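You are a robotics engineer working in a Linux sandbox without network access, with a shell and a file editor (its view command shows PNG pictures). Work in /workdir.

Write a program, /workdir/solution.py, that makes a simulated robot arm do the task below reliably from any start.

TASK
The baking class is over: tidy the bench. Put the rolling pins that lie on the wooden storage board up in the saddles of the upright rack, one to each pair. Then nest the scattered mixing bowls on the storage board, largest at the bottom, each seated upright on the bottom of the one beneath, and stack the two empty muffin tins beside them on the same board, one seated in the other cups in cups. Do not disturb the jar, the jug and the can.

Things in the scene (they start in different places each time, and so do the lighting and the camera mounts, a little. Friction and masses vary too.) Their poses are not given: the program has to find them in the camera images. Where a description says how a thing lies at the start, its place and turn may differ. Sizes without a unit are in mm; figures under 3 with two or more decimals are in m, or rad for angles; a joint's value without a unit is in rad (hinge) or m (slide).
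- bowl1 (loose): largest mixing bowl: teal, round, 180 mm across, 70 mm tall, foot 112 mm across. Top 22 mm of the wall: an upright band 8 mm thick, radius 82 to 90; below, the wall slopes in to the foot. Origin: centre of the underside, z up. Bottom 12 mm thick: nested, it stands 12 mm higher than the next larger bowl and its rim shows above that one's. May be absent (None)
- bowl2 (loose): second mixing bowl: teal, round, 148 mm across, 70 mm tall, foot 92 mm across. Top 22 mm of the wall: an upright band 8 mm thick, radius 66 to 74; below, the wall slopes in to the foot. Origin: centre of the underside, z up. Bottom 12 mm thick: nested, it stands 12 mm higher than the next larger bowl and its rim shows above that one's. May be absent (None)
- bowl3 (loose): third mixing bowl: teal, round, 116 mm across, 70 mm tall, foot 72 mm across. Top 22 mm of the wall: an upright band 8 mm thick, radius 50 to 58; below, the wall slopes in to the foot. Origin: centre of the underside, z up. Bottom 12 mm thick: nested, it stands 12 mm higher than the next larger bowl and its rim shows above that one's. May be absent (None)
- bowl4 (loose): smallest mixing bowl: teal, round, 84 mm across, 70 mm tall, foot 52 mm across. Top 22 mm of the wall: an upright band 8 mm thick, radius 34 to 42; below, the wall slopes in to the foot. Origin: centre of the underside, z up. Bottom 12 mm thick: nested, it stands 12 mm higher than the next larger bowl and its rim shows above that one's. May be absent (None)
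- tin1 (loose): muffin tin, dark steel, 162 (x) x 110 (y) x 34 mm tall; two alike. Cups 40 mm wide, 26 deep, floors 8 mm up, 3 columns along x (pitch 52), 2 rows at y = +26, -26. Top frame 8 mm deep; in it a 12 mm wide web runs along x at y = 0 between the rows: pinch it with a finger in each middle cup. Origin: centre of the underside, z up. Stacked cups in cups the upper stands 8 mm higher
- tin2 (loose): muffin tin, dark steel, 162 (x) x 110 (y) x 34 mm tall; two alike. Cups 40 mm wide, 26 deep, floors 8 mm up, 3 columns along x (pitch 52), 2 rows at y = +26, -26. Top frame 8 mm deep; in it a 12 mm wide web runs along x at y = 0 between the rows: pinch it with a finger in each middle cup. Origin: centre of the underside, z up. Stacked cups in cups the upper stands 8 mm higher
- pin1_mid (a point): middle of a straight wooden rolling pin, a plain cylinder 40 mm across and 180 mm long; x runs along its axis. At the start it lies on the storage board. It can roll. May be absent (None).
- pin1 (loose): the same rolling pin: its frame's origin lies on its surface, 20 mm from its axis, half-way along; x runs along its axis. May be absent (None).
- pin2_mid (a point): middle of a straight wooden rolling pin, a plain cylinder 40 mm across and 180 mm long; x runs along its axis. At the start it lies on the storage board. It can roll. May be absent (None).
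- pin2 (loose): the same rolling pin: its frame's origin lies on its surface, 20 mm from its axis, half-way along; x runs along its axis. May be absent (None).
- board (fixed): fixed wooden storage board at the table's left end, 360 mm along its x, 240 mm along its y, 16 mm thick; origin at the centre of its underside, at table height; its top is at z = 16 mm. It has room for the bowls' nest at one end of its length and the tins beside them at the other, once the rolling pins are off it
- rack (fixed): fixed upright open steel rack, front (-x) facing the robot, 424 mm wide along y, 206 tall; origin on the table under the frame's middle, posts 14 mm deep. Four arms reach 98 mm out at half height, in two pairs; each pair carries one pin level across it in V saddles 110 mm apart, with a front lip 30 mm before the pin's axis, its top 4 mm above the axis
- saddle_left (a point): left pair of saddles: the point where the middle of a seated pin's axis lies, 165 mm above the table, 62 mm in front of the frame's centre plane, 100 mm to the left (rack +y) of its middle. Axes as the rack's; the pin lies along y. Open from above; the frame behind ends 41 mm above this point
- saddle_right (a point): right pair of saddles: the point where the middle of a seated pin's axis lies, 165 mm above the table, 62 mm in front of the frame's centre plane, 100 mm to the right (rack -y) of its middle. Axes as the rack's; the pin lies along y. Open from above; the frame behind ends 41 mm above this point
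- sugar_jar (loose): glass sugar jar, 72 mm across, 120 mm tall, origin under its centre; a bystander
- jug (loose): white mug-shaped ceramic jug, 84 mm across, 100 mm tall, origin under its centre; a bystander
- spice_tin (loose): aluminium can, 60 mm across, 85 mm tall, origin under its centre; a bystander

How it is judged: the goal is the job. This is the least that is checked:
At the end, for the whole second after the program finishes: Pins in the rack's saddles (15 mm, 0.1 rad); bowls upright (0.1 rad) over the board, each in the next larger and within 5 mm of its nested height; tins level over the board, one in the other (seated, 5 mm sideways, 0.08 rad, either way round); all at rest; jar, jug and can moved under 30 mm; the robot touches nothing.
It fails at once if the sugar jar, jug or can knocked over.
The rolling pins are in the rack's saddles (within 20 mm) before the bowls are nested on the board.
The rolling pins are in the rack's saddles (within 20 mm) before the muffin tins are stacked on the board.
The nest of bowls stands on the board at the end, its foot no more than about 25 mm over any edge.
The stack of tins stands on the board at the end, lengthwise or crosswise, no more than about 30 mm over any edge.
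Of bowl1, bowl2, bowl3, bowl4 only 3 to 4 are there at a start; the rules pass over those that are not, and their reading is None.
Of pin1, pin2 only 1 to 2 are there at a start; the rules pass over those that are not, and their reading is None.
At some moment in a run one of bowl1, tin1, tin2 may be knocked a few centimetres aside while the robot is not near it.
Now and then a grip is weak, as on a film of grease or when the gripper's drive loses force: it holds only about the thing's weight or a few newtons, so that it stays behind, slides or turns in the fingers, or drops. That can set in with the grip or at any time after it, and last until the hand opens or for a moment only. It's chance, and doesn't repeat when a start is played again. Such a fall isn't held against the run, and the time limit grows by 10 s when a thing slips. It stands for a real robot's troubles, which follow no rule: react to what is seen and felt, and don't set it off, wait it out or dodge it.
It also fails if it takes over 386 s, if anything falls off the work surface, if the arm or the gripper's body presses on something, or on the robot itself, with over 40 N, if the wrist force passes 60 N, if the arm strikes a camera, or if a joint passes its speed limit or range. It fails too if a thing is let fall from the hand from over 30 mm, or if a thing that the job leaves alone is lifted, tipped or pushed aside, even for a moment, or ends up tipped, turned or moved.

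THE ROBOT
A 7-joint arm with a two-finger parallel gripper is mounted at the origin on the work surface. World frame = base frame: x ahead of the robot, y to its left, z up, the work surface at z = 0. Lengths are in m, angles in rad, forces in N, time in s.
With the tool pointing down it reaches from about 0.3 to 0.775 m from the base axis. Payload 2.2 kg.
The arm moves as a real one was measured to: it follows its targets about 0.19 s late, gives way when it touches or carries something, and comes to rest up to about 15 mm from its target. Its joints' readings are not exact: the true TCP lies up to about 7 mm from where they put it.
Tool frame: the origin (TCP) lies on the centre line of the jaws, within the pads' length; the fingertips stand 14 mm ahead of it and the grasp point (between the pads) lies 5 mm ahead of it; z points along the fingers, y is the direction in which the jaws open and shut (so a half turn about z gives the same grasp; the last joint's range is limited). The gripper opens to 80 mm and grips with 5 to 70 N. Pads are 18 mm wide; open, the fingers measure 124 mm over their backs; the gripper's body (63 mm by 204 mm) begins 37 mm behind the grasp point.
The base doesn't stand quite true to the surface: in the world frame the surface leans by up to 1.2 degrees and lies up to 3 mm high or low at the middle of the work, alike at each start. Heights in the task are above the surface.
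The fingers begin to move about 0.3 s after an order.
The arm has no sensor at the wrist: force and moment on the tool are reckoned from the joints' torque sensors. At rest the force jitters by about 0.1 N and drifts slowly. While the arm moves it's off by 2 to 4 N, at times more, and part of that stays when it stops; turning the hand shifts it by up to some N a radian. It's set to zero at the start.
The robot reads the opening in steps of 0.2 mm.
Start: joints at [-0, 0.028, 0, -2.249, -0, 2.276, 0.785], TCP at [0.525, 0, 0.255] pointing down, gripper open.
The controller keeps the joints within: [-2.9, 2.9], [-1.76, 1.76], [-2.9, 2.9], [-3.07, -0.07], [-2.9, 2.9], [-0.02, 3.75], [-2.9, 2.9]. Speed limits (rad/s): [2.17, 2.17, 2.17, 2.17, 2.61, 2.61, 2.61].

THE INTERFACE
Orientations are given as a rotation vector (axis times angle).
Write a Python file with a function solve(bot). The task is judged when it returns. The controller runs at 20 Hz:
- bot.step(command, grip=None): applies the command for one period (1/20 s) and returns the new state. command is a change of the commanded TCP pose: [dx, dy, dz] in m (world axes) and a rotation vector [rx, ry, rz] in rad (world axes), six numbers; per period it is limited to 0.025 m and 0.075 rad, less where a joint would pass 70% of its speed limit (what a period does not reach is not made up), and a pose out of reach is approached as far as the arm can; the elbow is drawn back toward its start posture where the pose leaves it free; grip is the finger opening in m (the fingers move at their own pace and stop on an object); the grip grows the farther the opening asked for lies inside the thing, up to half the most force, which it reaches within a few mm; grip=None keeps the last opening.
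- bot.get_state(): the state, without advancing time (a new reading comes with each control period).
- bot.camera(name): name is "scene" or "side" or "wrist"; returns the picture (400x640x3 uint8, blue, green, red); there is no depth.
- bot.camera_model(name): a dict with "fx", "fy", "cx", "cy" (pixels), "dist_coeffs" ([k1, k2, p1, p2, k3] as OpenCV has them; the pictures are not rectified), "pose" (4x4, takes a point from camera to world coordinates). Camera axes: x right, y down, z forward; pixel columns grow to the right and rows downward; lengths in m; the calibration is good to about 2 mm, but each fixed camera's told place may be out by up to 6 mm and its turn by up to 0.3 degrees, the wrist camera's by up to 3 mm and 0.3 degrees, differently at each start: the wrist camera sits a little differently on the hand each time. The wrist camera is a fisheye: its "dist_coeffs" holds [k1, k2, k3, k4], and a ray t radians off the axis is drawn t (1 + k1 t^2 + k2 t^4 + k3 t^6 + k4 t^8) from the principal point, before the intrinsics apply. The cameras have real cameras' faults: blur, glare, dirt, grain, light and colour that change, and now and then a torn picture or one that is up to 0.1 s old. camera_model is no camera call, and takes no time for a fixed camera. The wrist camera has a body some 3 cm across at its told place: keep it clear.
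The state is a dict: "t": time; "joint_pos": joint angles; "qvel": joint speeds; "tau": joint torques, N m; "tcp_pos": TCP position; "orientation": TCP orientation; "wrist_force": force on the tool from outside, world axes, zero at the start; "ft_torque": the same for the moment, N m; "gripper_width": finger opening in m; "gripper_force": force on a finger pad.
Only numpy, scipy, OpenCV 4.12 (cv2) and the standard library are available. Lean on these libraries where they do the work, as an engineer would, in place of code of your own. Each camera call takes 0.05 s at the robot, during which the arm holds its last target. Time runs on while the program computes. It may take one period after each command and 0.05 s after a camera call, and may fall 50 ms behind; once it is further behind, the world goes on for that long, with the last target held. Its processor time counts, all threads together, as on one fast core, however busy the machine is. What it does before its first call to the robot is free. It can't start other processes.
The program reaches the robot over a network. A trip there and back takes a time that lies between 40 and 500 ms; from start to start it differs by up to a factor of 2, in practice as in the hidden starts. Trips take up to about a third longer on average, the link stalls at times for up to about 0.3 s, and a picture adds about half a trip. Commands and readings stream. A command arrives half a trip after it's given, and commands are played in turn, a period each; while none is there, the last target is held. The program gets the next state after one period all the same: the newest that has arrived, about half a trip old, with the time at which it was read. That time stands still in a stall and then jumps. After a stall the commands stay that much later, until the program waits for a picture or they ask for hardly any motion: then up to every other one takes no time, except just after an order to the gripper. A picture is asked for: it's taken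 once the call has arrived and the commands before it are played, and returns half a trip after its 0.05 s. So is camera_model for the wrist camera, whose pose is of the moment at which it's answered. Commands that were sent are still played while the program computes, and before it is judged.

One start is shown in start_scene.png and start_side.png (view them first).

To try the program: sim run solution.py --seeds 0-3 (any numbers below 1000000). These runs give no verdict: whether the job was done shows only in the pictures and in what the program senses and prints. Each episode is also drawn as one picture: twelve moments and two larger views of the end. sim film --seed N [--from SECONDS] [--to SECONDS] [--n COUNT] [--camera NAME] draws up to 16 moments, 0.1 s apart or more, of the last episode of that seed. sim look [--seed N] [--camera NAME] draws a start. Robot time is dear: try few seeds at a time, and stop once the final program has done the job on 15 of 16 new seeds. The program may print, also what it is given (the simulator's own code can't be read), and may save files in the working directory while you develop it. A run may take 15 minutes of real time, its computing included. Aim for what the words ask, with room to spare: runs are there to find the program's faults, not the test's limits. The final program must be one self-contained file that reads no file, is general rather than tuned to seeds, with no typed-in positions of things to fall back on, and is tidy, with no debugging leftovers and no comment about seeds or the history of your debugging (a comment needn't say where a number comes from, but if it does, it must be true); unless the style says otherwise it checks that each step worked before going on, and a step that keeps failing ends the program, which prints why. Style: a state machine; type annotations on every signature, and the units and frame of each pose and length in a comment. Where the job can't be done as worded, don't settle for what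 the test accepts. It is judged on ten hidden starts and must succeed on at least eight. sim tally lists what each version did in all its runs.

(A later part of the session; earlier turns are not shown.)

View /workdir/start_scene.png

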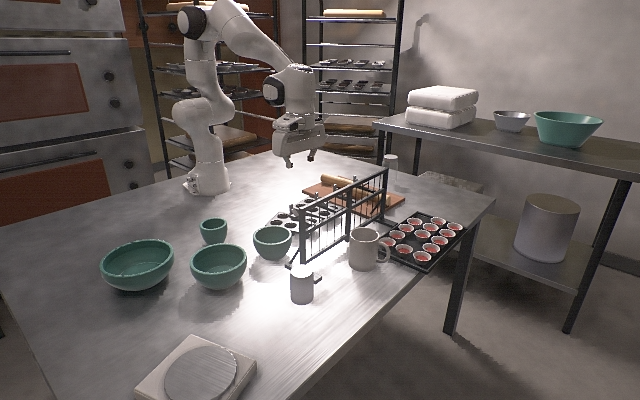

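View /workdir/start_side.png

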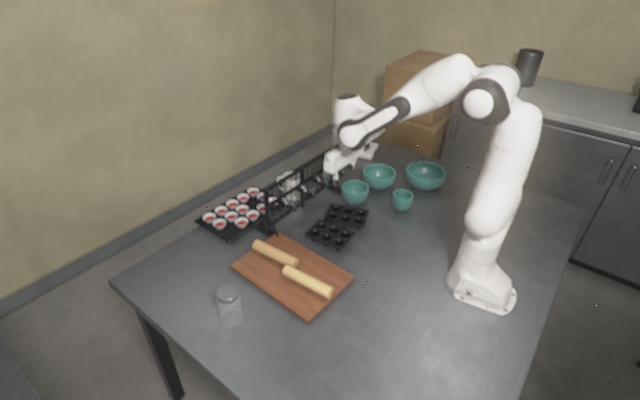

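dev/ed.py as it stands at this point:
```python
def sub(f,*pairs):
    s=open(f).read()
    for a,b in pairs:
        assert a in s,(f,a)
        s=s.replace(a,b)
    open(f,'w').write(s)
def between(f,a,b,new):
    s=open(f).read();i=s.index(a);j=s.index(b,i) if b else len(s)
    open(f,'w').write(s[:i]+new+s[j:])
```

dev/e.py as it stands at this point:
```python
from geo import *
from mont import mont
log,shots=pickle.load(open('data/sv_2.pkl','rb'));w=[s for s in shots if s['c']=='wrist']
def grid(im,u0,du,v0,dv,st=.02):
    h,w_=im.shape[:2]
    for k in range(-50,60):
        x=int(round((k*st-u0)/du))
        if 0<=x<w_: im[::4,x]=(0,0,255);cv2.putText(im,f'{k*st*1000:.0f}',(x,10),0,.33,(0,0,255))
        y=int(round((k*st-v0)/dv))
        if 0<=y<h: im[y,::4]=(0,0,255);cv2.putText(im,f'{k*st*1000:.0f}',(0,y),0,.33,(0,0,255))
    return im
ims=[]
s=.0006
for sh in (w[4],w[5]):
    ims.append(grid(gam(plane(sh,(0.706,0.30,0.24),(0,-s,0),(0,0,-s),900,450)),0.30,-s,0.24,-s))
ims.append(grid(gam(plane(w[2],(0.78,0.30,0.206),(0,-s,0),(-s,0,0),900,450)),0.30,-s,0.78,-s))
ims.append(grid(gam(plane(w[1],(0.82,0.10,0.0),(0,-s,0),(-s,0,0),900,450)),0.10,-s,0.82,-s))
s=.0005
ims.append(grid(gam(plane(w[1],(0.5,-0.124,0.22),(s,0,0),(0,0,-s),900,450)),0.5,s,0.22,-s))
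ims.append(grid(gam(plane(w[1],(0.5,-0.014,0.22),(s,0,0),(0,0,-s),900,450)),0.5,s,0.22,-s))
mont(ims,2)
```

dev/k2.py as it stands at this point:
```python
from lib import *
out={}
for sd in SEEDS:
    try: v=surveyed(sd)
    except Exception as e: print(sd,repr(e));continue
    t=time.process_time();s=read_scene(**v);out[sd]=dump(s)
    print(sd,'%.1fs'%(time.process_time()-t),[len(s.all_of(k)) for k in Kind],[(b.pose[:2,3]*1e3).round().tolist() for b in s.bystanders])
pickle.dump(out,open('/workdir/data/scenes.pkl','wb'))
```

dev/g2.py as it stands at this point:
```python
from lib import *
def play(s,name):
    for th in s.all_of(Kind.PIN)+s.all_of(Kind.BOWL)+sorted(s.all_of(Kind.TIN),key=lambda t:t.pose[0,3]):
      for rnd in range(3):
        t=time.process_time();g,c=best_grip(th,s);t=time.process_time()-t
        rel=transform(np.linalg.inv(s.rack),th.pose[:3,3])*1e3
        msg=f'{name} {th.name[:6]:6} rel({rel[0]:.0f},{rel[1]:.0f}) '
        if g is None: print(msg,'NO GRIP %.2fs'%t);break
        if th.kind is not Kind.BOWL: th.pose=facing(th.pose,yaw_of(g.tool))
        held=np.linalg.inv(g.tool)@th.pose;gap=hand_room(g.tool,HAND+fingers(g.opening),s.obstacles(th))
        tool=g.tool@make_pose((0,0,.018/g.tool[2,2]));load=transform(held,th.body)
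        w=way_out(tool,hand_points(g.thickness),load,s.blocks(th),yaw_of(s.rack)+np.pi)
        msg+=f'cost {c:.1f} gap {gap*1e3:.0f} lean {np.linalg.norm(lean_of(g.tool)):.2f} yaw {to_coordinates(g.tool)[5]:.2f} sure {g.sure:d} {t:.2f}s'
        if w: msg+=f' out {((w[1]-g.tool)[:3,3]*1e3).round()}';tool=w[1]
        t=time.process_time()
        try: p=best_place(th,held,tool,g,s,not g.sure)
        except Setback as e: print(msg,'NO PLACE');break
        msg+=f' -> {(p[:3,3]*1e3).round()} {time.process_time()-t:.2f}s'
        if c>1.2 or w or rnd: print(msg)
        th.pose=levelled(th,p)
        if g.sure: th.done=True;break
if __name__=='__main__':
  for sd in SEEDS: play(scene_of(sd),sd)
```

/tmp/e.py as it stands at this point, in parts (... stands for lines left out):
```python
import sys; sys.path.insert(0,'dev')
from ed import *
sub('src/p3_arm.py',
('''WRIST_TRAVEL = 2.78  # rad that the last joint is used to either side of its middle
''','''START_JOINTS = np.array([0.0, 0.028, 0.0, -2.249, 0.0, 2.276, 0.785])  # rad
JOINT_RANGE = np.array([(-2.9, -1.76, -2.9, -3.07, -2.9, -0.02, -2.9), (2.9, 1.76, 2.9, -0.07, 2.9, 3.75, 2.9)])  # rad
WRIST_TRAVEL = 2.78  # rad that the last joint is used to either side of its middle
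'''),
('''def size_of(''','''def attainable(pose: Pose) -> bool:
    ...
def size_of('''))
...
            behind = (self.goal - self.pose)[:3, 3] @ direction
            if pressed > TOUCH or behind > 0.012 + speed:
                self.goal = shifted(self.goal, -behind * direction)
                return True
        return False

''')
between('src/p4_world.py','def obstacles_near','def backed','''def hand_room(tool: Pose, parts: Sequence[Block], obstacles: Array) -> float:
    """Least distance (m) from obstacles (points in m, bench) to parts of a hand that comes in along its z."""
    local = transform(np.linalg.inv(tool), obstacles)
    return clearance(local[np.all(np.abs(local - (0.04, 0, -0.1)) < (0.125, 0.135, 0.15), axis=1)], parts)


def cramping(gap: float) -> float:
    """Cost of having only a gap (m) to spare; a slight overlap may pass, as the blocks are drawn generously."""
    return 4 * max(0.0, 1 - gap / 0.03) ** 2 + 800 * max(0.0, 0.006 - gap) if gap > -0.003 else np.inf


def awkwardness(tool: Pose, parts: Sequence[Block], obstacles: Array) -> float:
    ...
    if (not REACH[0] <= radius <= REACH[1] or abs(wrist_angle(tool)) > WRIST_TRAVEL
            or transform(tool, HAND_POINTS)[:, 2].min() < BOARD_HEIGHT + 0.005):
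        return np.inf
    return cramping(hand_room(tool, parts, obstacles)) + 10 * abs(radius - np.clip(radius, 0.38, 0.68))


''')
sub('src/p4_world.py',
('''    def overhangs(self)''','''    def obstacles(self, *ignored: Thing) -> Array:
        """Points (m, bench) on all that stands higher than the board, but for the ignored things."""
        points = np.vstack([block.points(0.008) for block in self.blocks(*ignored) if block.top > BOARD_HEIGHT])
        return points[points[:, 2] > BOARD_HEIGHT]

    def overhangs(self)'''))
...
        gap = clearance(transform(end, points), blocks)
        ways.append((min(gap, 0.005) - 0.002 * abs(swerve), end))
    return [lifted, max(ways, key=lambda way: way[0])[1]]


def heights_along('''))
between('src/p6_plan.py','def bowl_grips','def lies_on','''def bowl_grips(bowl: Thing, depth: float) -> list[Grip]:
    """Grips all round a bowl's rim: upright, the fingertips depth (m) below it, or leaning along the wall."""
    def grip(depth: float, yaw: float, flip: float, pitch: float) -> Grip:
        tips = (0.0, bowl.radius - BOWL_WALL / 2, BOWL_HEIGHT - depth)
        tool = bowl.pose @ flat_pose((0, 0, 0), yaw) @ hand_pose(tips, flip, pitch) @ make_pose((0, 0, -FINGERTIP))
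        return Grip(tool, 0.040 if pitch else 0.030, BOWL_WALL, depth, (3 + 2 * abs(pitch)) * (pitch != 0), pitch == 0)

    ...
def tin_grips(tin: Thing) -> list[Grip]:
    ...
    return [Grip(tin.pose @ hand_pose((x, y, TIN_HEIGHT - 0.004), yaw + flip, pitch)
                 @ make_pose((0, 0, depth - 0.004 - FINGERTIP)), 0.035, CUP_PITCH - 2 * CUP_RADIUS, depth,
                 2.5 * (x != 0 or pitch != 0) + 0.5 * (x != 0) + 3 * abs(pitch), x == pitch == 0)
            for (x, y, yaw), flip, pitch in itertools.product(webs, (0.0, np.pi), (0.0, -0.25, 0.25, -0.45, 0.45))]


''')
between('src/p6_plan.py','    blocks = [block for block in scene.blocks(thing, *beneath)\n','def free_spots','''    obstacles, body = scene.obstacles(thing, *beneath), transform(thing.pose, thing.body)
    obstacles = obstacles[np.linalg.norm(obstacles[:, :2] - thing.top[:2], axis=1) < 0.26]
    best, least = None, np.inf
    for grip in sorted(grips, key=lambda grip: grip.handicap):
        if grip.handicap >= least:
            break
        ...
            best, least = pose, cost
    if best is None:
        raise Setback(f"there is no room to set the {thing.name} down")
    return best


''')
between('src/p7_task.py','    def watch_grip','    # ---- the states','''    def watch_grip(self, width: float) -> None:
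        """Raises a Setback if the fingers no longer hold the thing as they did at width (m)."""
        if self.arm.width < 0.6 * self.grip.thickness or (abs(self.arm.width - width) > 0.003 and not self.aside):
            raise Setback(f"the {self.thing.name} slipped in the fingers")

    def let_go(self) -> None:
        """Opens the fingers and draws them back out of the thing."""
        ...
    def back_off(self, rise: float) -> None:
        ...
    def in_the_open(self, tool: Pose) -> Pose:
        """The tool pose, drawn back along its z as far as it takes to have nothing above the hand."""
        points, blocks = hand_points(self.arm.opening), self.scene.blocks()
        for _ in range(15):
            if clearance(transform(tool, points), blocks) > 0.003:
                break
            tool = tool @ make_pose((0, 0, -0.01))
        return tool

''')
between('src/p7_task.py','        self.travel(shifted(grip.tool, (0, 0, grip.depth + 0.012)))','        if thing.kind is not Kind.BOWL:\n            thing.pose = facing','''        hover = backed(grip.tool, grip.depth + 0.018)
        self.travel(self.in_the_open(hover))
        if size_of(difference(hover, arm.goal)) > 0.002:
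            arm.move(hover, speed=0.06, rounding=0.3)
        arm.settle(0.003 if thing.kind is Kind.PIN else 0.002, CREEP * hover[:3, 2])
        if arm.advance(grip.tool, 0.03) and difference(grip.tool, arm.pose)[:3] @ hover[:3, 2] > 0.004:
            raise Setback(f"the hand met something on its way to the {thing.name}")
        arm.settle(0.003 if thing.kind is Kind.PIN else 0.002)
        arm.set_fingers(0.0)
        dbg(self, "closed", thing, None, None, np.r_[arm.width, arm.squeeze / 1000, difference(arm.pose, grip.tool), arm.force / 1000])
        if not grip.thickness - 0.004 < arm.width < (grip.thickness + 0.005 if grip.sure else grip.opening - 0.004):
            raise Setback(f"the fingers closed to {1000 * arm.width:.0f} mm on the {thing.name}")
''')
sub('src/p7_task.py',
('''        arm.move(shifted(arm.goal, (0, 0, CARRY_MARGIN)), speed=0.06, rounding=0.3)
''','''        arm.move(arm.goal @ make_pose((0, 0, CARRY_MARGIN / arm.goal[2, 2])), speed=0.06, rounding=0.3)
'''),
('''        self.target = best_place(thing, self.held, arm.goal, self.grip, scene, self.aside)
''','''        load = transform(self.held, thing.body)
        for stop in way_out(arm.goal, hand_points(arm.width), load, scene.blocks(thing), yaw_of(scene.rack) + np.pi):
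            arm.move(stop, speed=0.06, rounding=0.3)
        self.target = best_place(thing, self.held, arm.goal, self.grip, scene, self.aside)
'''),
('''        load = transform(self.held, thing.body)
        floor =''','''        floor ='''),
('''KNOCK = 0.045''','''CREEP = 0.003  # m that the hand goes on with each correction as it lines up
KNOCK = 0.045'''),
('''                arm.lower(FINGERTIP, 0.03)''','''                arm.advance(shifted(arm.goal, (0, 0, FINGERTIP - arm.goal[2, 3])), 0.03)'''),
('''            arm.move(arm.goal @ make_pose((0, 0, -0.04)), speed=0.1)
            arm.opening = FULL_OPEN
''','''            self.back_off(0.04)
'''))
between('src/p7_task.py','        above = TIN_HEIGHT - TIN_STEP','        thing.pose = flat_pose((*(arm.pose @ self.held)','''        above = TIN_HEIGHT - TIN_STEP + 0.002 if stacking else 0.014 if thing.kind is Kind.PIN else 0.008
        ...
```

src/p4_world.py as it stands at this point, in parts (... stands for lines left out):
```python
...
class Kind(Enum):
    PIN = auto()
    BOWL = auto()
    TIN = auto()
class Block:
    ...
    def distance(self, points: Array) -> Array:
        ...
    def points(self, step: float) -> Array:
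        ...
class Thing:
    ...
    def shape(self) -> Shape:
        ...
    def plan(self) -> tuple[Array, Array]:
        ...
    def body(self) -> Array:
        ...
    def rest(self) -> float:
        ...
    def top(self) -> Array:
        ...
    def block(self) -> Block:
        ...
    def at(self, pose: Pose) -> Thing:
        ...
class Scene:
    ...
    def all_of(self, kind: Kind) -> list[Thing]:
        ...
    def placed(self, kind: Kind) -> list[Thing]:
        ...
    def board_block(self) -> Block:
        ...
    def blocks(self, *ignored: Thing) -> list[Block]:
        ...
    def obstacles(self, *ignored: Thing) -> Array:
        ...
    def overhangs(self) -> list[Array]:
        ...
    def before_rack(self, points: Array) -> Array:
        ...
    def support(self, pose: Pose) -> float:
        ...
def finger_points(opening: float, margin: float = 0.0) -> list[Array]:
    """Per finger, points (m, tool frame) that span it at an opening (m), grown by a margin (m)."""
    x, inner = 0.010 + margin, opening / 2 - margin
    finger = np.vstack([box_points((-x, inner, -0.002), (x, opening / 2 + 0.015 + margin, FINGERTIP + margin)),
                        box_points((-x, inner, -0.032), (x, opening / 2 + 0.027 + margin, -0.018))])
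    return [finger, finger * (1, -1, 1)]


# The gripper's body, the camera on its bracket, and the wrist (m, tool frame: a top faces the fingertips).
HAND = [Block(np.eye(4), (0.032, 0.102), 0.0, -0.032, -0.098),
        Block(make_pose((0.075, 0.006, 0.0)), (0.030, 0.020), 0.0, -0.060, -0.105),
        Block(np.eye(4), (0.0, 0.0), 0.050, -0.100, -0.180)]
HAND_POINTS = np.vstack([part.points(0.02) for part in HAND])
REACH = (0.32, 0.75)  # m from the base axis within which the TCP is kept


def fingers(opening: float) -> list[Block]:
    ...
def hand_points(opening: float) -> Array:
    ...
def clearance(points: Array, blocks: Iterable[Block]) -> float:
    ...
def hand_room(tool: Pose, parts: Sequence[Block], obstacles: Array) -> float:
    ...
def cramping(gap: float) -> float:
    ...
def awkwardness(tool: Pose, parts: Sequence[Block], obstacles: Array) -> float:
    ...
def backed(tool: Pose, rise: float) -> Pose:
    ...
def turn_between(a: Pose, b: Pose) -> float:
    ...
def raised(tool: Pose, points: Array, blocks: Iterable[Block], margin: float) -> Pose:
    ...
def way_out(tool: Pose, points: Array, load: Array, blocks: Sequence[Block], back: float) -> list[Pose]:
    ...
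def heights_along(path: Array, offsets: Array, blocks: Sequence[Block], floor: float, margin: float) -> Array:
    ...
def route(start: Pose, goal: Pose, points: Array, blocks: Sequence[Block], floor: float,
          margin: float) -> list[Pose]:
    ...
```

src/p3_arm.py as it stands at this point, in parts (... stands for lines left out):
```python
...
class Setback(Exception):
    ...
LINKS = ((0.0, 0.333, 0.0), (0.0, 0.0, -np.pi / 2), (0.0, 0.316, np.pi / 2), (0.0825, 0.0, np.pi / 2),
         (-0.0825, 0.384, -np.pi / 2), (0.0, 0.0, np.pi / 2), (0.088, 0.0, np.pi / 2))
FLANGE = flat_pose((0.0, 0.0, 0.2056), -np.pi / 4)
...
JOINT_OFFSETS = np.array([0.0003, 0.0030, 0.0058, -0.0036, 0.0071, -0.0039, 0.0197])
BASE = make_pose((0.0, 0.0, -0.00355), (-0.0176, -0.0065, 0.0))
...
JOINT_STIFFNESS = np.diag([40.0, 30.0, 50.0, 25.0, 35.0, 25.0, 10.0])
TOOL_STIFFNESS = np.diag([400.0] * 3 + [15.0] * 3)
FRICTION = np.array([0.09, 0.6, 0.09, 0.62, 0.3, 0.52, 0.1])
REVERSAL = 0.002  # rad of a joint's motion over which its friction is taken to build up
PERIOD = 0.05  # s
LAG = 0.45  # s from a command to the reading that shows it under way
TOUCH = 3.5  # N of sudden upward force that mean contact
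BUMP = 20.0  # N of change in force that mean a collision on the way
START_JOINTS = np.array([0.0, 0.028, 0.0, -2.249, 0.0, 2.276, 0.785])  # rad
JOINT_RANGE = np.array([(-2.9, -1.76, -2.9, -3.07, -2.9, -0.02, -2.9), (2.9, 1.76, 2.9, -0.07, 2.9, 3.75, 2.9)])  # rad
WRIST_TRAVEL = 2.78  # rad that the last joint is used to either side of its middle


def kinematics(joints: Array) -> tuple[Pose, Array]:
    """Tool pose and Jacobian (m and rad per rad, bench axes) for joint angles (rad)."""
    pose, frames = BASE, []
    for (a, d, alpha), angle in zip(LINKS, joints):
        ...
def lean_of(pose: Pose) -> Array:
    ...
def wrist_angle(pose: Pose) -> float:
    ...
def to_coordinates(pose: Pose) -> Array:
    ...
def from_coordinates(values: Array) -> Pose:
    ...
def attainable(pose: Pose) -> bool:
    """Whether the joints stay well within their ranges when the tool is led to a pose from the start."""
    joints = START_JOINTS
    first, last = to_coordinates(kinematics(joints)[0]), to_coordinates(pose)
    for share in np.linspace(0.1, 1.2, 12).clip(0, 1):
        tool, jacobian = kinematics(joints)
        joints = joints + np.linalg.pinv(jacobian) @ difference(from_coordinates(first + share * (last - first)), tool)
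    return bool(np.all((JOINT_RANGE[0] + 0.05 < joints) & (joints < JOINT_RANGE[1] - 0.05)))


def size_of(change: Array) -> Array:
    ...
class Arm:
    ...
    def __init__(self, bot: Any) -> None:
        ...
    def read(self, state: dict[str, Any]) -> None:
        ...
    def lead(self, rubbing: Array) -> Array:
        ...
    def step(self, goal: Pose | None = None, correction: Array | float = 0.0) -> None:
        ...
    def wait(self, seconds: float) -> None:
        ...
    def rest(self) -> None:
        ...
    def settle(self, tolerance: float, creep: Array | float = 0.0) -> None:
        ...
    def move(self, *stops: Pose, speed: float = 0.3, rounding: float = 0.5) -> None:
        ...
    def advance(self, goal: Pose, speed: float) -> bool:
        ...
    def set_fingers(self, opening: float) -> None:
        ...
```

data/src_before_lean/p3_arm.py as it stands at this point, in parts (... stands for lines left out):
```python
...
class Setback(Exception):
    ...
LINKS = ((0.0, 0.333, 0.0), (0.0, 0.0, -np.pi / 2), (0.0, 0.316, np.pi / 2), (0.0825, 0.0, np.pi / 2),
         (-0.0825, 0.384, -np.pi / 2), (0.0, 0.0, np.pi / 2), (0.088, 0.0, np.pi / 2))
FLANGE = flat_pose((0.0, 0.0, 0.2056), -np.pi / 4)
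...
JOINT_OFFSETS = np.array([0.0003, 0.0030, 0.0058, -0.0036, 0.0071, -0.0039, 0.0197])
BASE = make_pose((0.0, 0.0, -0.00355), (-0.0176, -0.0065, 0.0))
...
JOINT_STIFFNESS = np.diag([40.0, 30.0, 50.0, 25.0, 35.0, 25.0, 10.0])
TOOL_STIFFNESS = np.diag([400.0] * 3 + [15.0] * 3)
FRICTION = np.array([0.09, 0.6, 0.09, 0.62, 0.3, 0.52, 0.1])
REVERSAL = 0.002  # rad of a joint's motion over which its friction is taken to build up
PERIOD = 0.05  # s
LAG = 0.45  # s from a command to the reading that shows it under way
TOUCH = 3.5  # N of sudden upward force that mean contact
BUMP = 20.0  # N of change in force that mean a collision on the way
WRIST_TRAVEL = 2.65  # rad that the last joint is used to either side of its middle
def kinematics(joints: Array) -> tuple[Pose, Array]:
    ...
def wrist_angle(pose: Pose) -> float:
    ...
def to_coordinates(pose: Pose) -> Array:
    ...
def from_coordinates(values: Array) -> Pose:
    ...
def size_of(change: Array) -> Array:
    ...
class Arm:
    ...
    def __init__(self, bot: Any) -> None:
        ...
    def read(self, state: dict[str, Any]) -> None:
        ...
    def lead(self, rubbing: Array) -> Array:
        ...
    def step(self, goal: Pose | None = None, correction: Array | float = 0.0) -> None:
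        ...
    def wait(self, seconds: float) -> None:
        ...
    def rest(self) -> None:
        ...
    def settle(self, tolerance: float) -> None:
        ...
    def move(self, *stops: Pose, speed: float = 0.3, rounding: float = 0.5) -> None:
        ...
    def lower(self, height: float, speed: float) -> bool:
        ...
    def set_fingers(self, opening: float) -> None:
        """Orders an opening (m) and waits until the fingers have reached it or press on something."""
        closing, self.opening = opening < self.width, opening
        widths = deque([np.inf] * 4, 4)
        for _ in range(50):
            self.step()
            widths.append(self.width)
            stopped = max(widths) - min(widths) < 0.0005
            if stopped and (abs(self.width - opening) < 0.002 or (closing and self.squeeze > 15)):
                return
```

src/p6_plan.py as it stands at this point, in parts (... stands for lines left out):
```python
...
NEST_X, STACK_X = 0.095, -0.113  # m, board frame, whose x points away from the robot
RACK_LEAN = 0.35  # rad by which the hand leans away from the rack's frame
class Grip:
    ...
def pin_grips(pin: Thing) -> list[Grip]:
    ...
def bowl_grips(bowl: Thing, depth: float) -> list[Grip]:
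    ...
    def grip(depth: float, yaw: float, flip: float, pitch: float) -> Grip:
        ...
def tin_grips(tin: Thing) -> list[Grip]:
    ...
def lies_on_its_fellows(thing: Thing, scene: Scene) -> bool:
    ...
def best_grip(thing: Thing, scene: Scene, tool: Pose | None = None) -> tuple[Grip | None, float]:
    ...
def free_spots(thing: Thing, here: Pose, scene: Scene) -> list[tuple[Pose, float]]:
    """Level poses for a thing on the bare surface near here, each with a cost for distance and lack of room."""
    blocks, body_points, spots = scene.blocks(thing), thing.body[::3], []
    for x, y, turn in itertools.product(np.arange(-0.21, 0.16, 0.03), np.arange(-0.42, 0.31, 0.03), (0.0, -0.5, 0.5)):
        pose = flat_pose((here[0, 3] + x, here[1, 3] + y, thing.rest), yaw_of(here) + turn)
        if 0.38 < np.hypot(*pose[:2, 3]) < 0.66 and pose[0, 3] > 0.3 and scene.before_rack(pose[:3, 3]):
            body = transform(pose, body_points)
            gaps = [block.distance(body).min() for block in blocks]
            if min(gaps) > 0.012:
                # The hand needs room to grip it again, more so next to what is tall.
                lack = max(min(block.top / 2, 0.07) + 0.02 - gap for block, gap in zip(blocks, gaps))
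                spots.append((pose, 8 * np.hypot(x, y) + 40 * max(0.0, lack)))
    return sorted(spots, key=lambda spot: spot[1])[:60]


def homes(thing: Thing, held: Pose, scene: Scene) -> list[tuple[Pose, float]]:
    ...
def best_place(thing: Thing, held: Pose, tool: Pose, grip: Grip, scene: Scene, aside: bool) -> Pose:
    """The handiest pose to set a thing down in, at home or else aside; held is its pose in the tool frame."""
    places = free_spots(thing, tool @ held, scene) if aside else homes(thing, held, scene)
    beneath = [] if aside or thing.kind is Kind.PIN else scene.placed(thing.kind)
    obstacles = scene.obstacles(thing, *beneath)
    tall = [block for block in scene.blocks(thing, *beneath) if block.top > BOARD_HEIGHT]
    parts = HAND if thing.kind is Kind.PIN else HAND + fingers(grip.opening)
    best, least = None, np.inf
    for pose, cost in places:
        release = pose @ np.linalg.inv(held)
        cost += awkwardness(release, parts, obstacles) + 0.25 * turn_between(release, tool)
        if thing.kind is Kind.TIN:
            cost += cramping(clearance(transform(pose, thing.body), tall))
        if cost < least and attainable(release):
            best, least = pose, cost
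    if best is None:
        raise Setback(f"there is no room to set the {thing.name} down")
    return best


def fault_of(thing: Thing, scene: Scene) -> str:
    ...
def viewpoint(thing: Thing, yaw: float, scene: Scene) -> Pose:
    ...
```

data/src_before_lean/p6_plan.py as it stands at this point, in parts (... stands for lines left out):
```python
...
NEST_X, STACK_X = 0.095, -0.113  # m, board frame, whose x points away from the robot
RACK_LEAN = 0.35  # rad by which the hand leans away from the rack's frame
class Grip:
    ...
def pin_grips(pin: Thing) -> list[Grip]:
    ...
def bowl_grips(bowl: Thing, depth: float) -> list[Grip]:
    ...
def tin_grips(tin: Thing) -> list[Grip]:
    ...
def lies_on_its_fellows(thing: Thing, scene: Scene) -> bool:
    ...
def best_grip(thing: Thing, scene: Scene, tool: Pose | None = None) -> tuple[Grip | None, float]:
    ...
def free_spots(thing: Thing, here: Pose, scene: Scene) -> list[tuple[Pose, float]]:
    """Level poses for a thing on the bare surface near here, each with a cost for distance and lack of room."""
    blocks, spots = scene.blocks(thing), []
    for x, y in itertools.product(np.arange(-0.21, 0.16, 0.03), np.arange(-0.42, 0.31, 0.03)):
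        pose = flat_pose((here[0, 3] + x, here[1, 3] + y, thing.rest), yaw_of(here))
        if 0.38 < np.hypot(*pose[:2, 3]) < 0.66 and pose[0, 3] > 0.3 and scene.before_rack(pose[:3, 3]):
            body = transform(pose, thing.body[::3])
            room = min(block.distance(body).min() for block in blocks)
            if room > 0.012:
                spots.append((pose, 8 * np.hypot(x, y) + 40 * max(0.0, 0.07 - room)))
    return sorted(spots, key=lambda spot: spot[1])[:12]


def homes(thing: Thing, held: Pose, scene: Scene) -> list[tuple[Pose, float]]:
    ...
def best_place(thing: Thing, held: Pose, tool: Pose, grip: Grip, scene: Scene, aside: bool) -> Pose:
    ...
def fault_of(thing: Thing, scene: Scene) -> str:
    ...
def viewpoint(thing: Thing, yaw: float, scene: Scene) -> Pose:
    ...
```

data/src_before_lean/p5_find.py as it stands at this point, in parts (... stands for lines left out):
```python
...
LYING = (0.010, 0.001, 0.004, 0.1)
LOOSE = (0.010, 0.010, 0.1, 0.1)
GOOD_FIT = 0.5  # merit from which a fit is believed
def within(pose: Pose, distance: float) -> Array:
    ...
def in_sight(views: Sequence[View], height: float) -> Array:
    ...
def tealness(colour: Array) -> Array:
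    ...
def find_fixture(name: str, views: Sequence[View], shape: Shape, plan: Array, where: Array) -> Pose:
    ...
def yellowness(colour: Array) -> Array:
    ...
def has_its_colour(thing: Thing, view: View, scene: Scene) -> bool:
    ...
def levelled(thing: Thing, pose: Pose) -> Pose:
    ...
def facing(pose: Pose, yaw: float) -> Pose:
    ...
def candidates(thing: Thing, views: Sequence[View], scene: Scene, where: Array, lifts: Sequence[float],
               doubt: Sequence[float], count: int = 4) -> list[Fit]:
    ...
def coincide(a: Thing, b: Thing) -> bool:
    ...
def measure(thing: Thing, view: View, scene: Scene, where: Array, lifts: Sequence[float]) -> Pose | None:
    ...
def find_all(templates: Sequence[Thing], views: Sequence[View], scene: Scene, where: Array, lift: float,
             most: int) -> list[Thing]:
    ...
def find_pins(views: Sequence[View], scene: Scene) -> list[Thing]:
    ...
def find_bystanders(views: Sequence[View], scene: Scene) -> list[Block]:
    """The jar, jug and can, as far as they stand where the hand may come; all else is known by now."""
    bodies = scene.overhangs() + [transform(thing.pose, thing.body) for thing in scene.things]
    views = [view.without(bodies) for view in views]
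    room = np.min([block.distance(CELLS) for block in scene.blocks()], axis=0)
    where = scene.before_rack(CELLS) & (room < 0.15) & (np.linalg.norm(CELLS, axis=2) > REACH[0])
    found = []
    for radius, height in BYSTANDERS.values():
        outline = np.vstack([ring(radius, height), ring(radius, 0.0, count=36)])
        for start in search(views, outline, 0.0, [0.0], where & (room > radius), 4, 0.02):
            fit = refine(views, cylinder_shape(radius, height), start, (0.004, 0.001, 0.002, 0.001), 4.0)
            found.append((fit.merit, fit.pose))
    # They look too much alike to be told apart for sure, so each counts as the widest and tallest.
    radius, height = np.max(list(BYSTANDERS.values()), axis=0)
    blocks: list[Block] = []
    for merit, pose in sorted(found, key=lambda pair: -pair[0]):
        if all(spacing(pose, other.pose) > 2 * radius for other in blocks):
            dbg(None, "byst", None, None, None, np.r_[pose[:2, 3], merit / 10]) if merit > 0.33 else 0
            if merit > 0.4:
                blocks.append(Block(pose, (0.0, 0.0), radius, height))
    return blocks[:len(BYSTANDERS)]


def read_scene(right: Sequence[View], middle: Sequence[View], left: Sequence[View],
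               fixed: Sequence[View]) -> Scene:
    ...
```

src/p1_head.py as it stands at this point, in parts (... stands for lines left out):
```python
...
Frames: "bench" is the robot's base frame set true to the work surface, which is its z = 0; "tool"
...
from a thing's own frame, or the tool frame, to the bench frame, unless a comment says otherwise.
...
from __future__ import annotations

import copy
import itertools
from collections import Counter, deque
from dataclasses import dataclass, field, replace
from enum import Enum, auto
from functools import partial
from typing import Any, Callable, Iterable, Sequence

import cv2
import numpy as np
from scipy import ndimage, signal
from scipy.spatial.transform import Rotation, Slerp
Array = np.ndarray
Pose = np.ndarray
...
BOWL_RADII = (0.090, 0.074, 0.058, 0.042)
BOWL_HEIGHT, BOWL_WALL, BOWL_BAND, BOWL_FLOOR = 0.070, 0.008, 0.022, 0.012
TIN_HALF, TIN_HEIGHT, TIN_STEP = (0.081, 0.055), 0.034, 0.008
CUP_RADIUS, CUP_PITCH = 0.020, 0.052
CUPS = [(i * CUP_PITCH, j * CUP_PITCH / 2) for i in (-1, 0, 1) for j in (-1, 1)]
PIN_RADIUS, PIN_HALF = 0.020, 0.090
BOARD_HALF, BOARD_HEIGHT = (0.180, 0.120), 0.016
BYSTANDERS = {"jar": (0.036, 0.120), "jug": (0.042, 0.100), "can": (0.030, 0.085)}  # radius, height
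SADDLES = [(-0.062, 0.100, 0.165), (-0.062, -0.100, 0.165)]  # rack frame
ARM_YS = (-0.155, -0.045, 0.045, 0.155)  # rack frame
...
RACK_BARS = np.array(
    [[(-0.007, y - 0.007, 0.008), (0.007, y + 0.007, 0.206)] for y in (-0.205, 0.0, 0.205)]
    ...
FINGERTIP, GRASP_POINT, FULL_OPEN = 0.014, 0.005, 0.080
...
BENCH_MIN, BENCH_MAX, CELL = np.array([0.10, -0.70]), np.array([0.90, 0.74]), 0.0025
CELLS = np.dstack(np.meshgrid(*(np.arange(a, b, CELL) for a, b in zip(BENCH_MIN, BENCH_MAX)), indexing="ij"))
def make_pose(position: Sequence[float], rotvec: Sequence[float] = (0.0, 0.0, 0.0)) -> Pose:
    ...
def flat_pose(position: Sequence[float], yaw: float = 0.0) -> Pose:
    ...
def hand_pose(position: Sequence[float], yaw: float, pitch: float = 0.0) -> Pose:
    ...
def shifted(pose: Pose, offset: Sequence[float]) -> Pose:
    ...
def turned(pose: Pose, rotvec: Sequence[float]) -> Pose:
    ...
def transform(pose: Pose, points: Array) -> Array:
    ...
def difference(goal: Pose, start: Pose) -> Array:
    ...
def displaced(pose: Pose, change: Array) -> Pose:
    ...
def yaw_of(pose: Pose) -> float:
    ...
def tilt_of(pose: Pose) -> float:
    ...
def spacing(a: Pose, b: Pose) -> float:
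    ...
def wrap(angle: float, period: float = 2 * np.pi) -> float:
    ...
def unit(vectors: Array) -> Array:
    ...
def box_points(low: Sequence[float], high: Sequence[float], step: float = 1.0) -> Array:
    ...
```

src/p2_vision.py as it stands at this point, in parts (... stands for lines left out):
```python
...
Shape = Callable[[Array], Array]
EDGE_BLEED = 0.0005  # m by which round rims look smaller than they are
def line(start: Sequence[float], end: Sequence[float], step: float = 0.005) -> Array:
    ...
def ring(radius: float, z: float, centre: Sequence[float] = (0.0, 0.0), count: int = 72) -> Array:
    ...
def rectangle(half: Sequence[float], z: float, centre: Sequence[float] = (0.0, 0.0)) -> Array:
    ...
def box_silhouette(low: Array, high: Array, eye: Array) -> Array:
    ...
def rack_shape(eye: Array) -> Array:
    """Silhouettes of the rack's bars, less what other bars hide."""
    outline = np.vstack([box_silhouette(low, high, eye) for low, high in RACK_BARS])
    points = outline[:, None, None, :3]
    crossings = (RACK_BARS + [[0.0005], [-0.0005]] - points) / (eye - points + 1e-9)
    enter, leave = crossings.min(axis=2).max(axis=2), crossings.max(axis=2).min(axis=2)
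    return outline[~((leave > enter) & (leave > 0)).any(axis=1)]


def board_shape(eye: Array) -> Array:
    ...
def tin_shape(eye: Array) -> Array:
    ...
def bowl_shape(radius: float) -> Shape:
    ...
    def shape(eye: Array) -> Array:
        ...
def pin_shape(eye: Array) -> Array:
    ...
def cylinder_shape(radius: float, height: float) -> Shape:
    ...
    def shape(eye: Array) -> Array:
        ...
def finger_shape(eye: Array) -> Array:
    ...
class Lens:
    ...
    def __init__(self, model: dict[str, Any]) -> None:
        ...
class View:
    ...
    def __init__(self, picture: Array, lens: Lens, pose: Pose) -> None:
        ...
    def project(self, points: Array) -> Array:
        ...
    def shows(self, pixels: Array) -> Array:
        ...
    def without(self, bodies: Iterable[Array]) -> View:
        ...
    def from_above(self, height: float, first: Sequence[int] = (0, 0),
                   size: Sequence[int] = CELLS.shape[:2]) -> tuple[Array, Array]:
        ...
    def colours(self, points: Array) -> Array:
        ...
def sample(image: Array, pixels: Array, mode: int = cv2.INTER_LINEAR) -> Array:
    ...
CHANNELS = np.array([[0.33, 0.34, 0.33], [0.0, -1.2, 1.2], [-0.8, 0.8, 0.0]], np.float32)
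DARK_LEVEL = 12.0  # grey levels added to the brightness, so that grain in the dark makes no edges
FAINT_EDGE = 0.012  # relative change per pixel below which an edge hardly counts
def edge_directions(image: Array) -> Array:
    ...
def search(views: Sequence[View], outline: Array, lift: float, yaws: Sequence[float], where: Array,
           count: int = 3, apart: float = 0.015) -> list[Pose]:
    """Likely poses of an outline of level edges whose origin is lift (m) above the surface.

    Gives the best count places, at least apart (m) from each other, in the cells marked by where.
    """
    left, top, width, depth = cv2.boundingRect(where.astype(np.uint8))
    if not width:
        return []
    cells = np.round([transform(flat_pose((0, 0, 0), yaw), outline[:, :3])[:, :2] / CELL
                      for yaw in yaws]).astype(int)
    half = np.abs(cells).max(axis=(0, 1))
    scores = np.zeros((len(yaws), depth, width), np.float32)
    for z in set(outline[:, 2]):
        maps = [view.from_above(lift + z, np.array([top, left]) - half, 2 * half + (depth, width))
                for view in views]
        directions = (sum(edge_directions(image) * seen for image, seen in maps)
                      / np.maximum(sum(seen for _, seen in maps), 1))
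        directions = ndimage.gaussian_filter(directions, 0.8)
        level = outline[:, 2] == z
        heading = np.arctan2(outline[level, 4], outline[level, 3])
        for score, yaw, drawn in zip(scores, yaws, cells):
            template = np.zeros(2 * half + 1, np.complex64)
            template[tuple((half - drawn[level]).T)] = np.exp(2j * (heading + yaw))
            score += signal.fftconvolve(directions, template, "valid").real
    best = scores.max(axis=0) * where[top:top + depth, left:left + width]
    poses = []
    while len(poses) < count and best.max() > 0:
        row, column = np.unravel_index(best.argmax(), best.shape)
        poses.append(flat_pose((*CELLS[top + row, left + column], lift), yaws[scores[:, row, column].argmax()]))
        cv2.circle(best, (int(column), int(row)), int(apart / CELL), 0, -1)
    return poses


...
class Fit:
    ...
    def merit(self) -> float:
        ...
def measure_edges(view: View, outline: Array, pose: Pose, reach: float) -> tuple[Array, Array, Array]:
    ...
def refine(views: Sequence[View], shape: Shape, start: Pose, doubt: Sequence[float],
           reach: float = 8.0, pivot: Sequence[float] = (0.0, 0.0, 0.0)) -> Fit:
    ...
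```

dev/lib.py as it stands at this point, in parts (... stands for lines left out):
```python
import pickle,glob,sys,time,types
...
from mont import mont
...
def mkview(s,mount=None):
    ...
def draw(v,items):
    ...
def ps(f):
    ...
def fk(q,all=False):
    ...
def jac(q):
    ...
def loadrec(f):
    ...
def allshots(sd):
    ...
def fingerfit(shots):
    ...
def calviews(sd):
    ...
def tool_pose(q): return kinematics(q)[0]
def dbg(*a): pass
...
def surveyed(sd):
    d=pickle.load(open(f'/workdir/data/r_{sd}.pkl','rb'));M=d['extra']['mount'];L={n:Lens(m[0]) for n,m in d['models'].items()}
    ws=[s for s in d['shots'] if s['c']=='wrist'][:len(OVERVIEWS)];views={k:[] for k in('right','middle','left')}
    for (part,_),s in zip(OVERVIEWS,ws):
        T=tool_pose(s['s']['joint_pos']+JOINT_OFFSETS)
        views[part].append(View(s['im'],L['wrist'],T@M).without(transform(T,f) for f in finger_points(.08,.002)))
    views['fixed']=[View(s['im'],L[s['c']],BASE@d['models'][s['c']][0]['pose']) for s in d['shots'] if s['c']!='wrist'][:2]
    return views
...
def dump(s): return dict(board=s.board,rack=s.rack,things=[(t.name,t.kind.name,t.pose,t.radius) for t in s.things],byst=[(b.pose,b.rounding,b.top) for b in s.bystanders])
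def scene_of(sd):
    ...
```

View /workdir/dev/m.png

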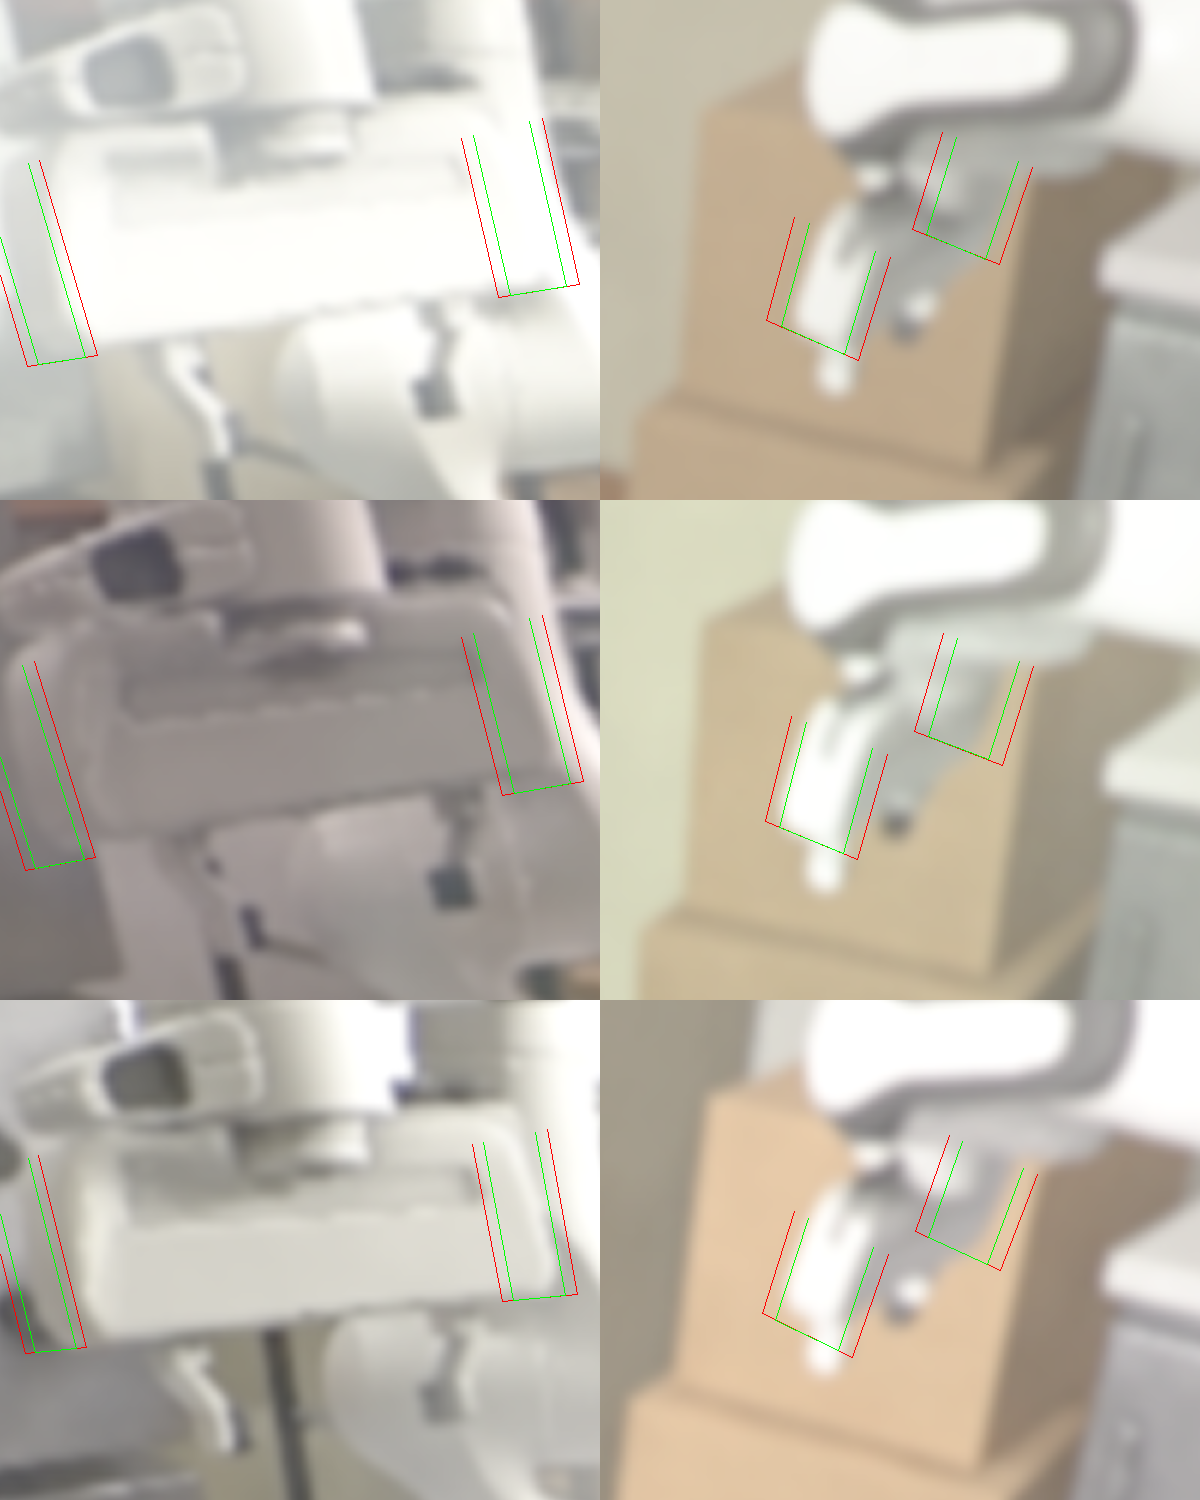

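```bash
cd /workdir && export OMP_NUM_THREADS=1 OPENBLAS_NUM_THREADS=1; cat > /tmp/e.py <<'E'
import sys; sys.path.insert(0,'dev')
from ed import *
sub('src/p4_world.py',
('''# The gripper's body, the camera on its bracket, and the wrist (m, tool frame: a top faces the fingertips).
HAND = [Block(np.eye(4), (0.032, 0.102), 0.0, -0.032, -0.098),
''','''# The gripper's body, which pictures show to be slimmer next to the fingers, the camera on its
# bracket, and the wrist (m, tool frame: a block's top faces the fingertips).
HAND = [Block(np.eye(4), (0.024, 0.102), 0.0, -0.032, -0.050),
        Block(np.eye(4), (0.032, 0.102), 0.0, -0.060, -0.098),
'''),
('''    """Cost of having only a gap (m) to spare; a slight overlap may pass, as the blocks are drawn generously."""
    return 4 * max(0.0, 1 - gap / 0.03) ** 2 + 800 * max(0.0, 0.006 - gap) if gap > -0.003 else np.inf''',
'''    """Cost of having only a gap (m) to spare."""
    return 4 * max(0.0, 1 - gap / 0.03) ** 2 + 800 * max(0.0, 0.008 - gap) if gap > -0.001 else np.inf'''))
sub('src/p3_arm.py',
('''JOINT_RANGE = np.array([(-2.9, -1.76, -2.9, -3.07, -2.9, -0.02, -2.9), (2.9, 1.76, 2.9, -0.07, 2.9, 3.75, 2.9)])  # rad
''','''# Least and greatest joint angles (rad) of a sound posture: within range, the elbow and forearm hardly twisted.
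POSTURES = np.array([(-2.8, -1.7, -0.7, -3.0, -0.7, 0.1, -2.85), (2.8, 1.7, 0.7, -0.2, 0.7, 3.72, 2.85)])
'''),
('"""Whether the joints stay well within their ranges when the tool is led to a pose from the start."""','"""Whether the arm comes to a sound posture when the tool is led to a pose from the start."""'),
('bool(np.all((JOINT_RANGE[0] + 0.05 < joints) & (joints < JOINT_RANGE[1] - 0.05)))','bool(np.all((POSTURES[0] < joints) & (joints < POSTURES[1])))'),
('(closing and self.squeeze > 15)','(closing and self.squeeze > 1.0)'))
sub('src/p6_plan.py',
('''    for x, y, turn in itertools.product(np.arange(-0.21, 0.16, 0.03), np.arange(-0.42, 0.31, 0.03), (0.0, -0.5, 0.5)):
        pose = flat_pose((here[0, 3] + x, here[1, 3] + y, thing.rest), yaw_of(here) + turn)
        if 0.38 < np.hypot(*pose[:2, 3]) < 0.66 and pose[0, 3] > 0.3 and scene.before_rack(pose[:3, 3]):
''','''    azimuth = np.arctan2(here[1, 3], here[0, 3])
    for radius, swing, turn in itertools.product(np.arange(0.39, 0.67, 0.03), np.arange(-0.8, 0.6, 0.06), (0, -0.4, 0.4)):
        pose = flat_pose((0, 0, 0), azimuth + swing) @ flat_pose((radius, 0, thing.rest), yaw_of(here) - azimuth + turn)
        if pose[0, 3] > 0.3 and scene.before_rack(pose[:3, 3]):
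'''),
("8 * np.hypot(x, y) + 40","8 * spacing(pose, here) + 40"),
("    return sorted(spots, key=lambda spot: spot[1])[:60]","    return spots"),
("""    for pose, cost in places:
        release""","""    for pose, cost in sorted(places, key=lambda place: place[1]):
        if cost >= least:
            break
        release"""))
sub('src/p7_task.py',
('''        if thing.kind is not Kind.BOWL:
            thing.pose = facing''','''        if arm.squeeze < FIRM:
            raise Setback(f"the grip on the {thing.name} is weak, at {arm.squeeze:.0f} N")
        if thing.kind is not Kind.BOWL:
            thing.pose = facing'''),
('''KNOCK = 0.045''','''FIRM = 15.0  # N on a pad below which a grip is not fit for lifting
KNOCK = 0.045'''))
sub('src/p5_find.py',("np.min([block.distance(CELLS) for block in scene.blocks()], axis=0)","reduce(np.minimum, (block.distance(CELLS) for block in scene.blocks()))"))
sub('src/p1_head.py',("from functools import partial","from functools import partial, reduce"))
between('src/p2_vision.py','    scores = np.zeros((len(yaws)','        cv2.circle(best','''    levels = {}
    for z in set(outline[:, 2]):
        maps = [view.from_above(lift + z, np.array([top, left]) - half, 2 * half + (depth, width))
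                for view in views]
        directions = (sum(edge_directions(image) * seen for image, seen in maps)
                      / np.maximum(sum(seen for _, seen in maps), 1))
        levels[z] = ndimage.gaussian_filter(directions, 0.8)
    heading = np.arctan2(outline[:, 4], outline[:, 3])
    best, best_yaw = np.zeros((2, depth, width), np.float32)
    for yaw, drawn in zip(yaws, cells):
        score = np.zeros_like(best)
        for z, directions in levels.items():
            level = outline[:, 2] == z
            template = np.zeros(2 * half + 1, np.complex64)
            template[tuple((half - drawn[level]).T)] = np.exp(2j * (heading[level] + yaw))
            score += signal.fftconvolve(directions, template, "valid").real
        best_yaw[score > best] = yaw
        best = np.maximum(best, score)
    best *= where[top:top + depth, left:left + width]
    poses = []
    while len(poses) < count and best.max() > 0:
        row, column = np.unravel_index(best.argmax(), best.shape)
        poses.append(flat_pose((*CELLS[top + row, left + column], lift), best_yaw[row, column]))
''')
sub('src/p2_vision.py',("    points = outline[:, None, None, :3]\n","    points = outline[:, None, None, :3]\n")) if False else None
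E
python3 /tmp/e.py; python3 dev/k2.py | cut -c1-30; python3 dev/g2.py; cd dev; python3 - <<'E'
from lib import *
for sd in (0,1,2,6,7,38):
    L=pickle.load(open(f'/workdir/data/r_{sd}.pkl','rb'))['log']
    w=[(round(s['t'],1),round(s['gripper_force'],1),round(s['gripper_width']*1e3,1)) for g,o,s in L if o==0 and 0.2<s['gripper_force']<15]
    print(sd,w[::4])
E
```

```text
0 3.8s [1, 4, 2] [[758.0, -281
1 3.6s [1, 4, 2] [[865.0, 345.
2 3.7s [1, 4, 2] [[720.0, -237
6 4.0s [1, 4, 2] [[759.0, -253
7 3.9s [2, 3, 2] [[851.0, 283.
16 4.0s [2, 4, 2] [[853.0, 278
28 4.5s [2, 4, 2] [[774.0, -22
35 4.3s [1, 3, 2] [[737.0, -27
38 3.9s [2, 4, 2] [[778.0, -25
50 3.8s [2, 4, 2] [[549.0, 570
57 3.9s [1, 4, 2] [[754.0, -26
60 4.4s [1, 3, 2] [[858.0, -37
62 4.0s [2, 4, 2] [[792.0, -27
66 3.8s [1, 3, 2] [[772.0, -23
76 4.2s [2, 3, 2] [[768.0, -27
0 tin    rel(-164,-78) cost 3.7 gap 18 lean 0.00 yaw 0.34 sure 0 0.09s out [-30.  -1.  48.] -> [449. -36.   0.] 0.52s
0 tin    rel(-267,-81) cost 0.1 gap 95 lean 0.00 yaw 0.32 sure 1 0.05s -> [376. 359.  24.] 0.04s
1 tin    rel(-111,-56) cost 4.5 gap 19 lean 0.25 yaw 3.26 sure 0 0.17s out [-62.  -1.  48.] -> [449. -22.   0.] 0.45s
1 tin    rel(-256,-64) cost 0.0 gap inf lean 0.00 yaw 1.67 sure 1 0.07s -> [372. 352.  24.] 0.04s
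6 tin    rel(-170,-89) cost 0.5 gap 22 lean 0.00 yaw 3.38 sure 1 0.06s out [-20.  -0.  48.] -> [363. 339.  24.] 0.04s
7 84 mm  rel(-81,-133) cost 13.4 gap 2 lean 0.70 yaw 3.14 sure 0 0.90s out [-76.  -1.  43.] -> [ 502. -271.    0.] 0.53s
7 84 mm  rel(-215,-304) cost 0.0 gap 32 lean 0.00 yaw 0.73 sure 1 0.22s -> [576. 337.  40.] 0.09s
7 tin    rel(-173,-15) cost 0.6 gap 21 lean 0.00 yaw 3.57 sure 1 0.05s out [-40.  -1.  48.] -> [368. 345.  24.] 0.04s
16 84 mm  rel(-130,-101) cost 4.0 gap 24 lean 0.35 yaw 3.14 sure 0 0.38s -> [ 540. -261.    0.] 0.67s
16 84 mm  rel(-180,-285) cost 0.0 gap 31 lean 0.00 yaw 0.73 sure 1 0.24s -> [581. 349.  52.] 0.09s
35 tin    rel(-106,81) cost 5.8 gap 9 lean 0.25 yaw 3.31 sure 0 0.21s out [-72.  -0.  48.] -> [441.  92.   0.] 0.51s
35 tin    rel(-267,45) cost 0.0 gap 101 lean 0.00 yaw 1.72 sure 1 0.05s -> [363. 340.  24.] 0.04s
38 84 mm  rel(-96,-111) cost 5.9 gap 13 lean 0.70 yaw 3.14 sure 0 0.85s out [-46.   0.  43.] -> [ 573. -327.    0.] 0.80s
38 84 mm  rel(-141,-358) cost 0.0 gap 63 lean 0.00 yaw 0.67 sure 1 0.27s -> [579. 351.  52.] 0.10s
38 tin    rel(-173,48) cost 3.1 gap 43 lean 0.00 yaw 2.93 sure 0 0.09s -> [447.  56.   0.] 0.53s
38 tin    rel(-269,25) cost 0.0 gap inf lean 0.00 yaw 1.34 sure 1 0.07s -> [371. 339.  24.] 0.05s
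50 tin    rel(-108,-70) cost 4.3 gap 21 lean 0.25 yaw 3.04 sure 0 0.15s out [-72.  -0.  48.] -> [417. -46.   0.] 0.51s
50 tin    rel(-268,-67) cost 0.0 gap inf lean 0.00 yaw 1.44 sure 1 0.06s -> [345. 328.  24.] 0.03s
57 84 mm  rel(-114,-169) cost 4.6 gap 21 lean 0.55 yaw 0.00 sure 0 0.71s out [-46.  -0.  43.] -> [ 514. -246.    0.] 0.51s
57 84 mm  rel(-200,-275) cost 0.0 gap 49 lean 0.00 yaw 0.85 sure 1 0.23s -> [585. 351.  52.] 0.07s
60 84 mm  rel(-94,-149) cost 6.0 gap 12 lean 0.70 yaw 0.00 sure 0 0.68s out [-66.  -0.  43.] -> [ 542. -258.    0.] 0.52s
60 84 mm  rel(-164,-305) cost 0.0 gap 34 lean 0.00 yaw 0.79 sure 1 0.20s -> [588. 372.  40.] 0.07s
62 tin    rel(-135,86) cost 9.1 gap 5 lean 0.25 yaw 0.92 sure 0 0.22s out [-57. -11.  48.] -> [464. 123.   0.] 1.42s
62 tin    rel(-237,87) cost 0.0 gap 64 lean 0.00 yaw 1.36 sure 1 0.05s -> [372. 364.  24.] 0.04s
66 tin    rel(-163,96) cost 3.2 gap 48 lean 0.00 yaw 3.32 sure 0 0.09s out [-20.   0.  48.] -> [467. 110.   0.] 0.53s
66 tin    rel(-249,70) cost 0.0 gap inf lean 0.00 yaw 1.73 sure 1 0.05s -> [379. 358.  24.] 0.03s
76 tin    rel(-102,22) cost 4.5 gap 32 lean 0.45 yaw 3.12 sure 0 0.19s out [-73.  -2.  48.] -> [478.  45.   0.] 2.70s
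76 tin    rel(-177,42) cost 3.2 gap inf lean 0.00 yaw 3.16 sure 0 0.10s -> [416.  56.   0.] 0.58s
76 tin    rel(-238,56) cost 0.0 gap inf lean 0.00 yaw 1.63 sure 1 0.05s -> [335. 333.  24.] 0.05s
0 [(69.7, 0.2, 19.2), (337.5, 11.1, 20.2)]
1 [(29.0, 1.3, 39.5)]
2 [(56.2, 0.9, 12.6)]
6 [(27.7, 1.0, 39.5)]
7 [(62.8, 14.8, 39.3)]
38 [(41.5, 14.7, 39.3), (41.7, 4.7, 39.5), (41.9, 4.7, 39.5), (42.1, 4.7, 39.5), (42.3, 4.7, 39.5), (42.5, 4.7, 39.5), (42.7, 4.7, 39.5), (42.9, 4.7, 39.5), (43.1, 4.7, 39.5), (43.3, 4.7, 39.5), (43.5, 4.7, 39.5), (186.7, 12.8, 10.2)]
```

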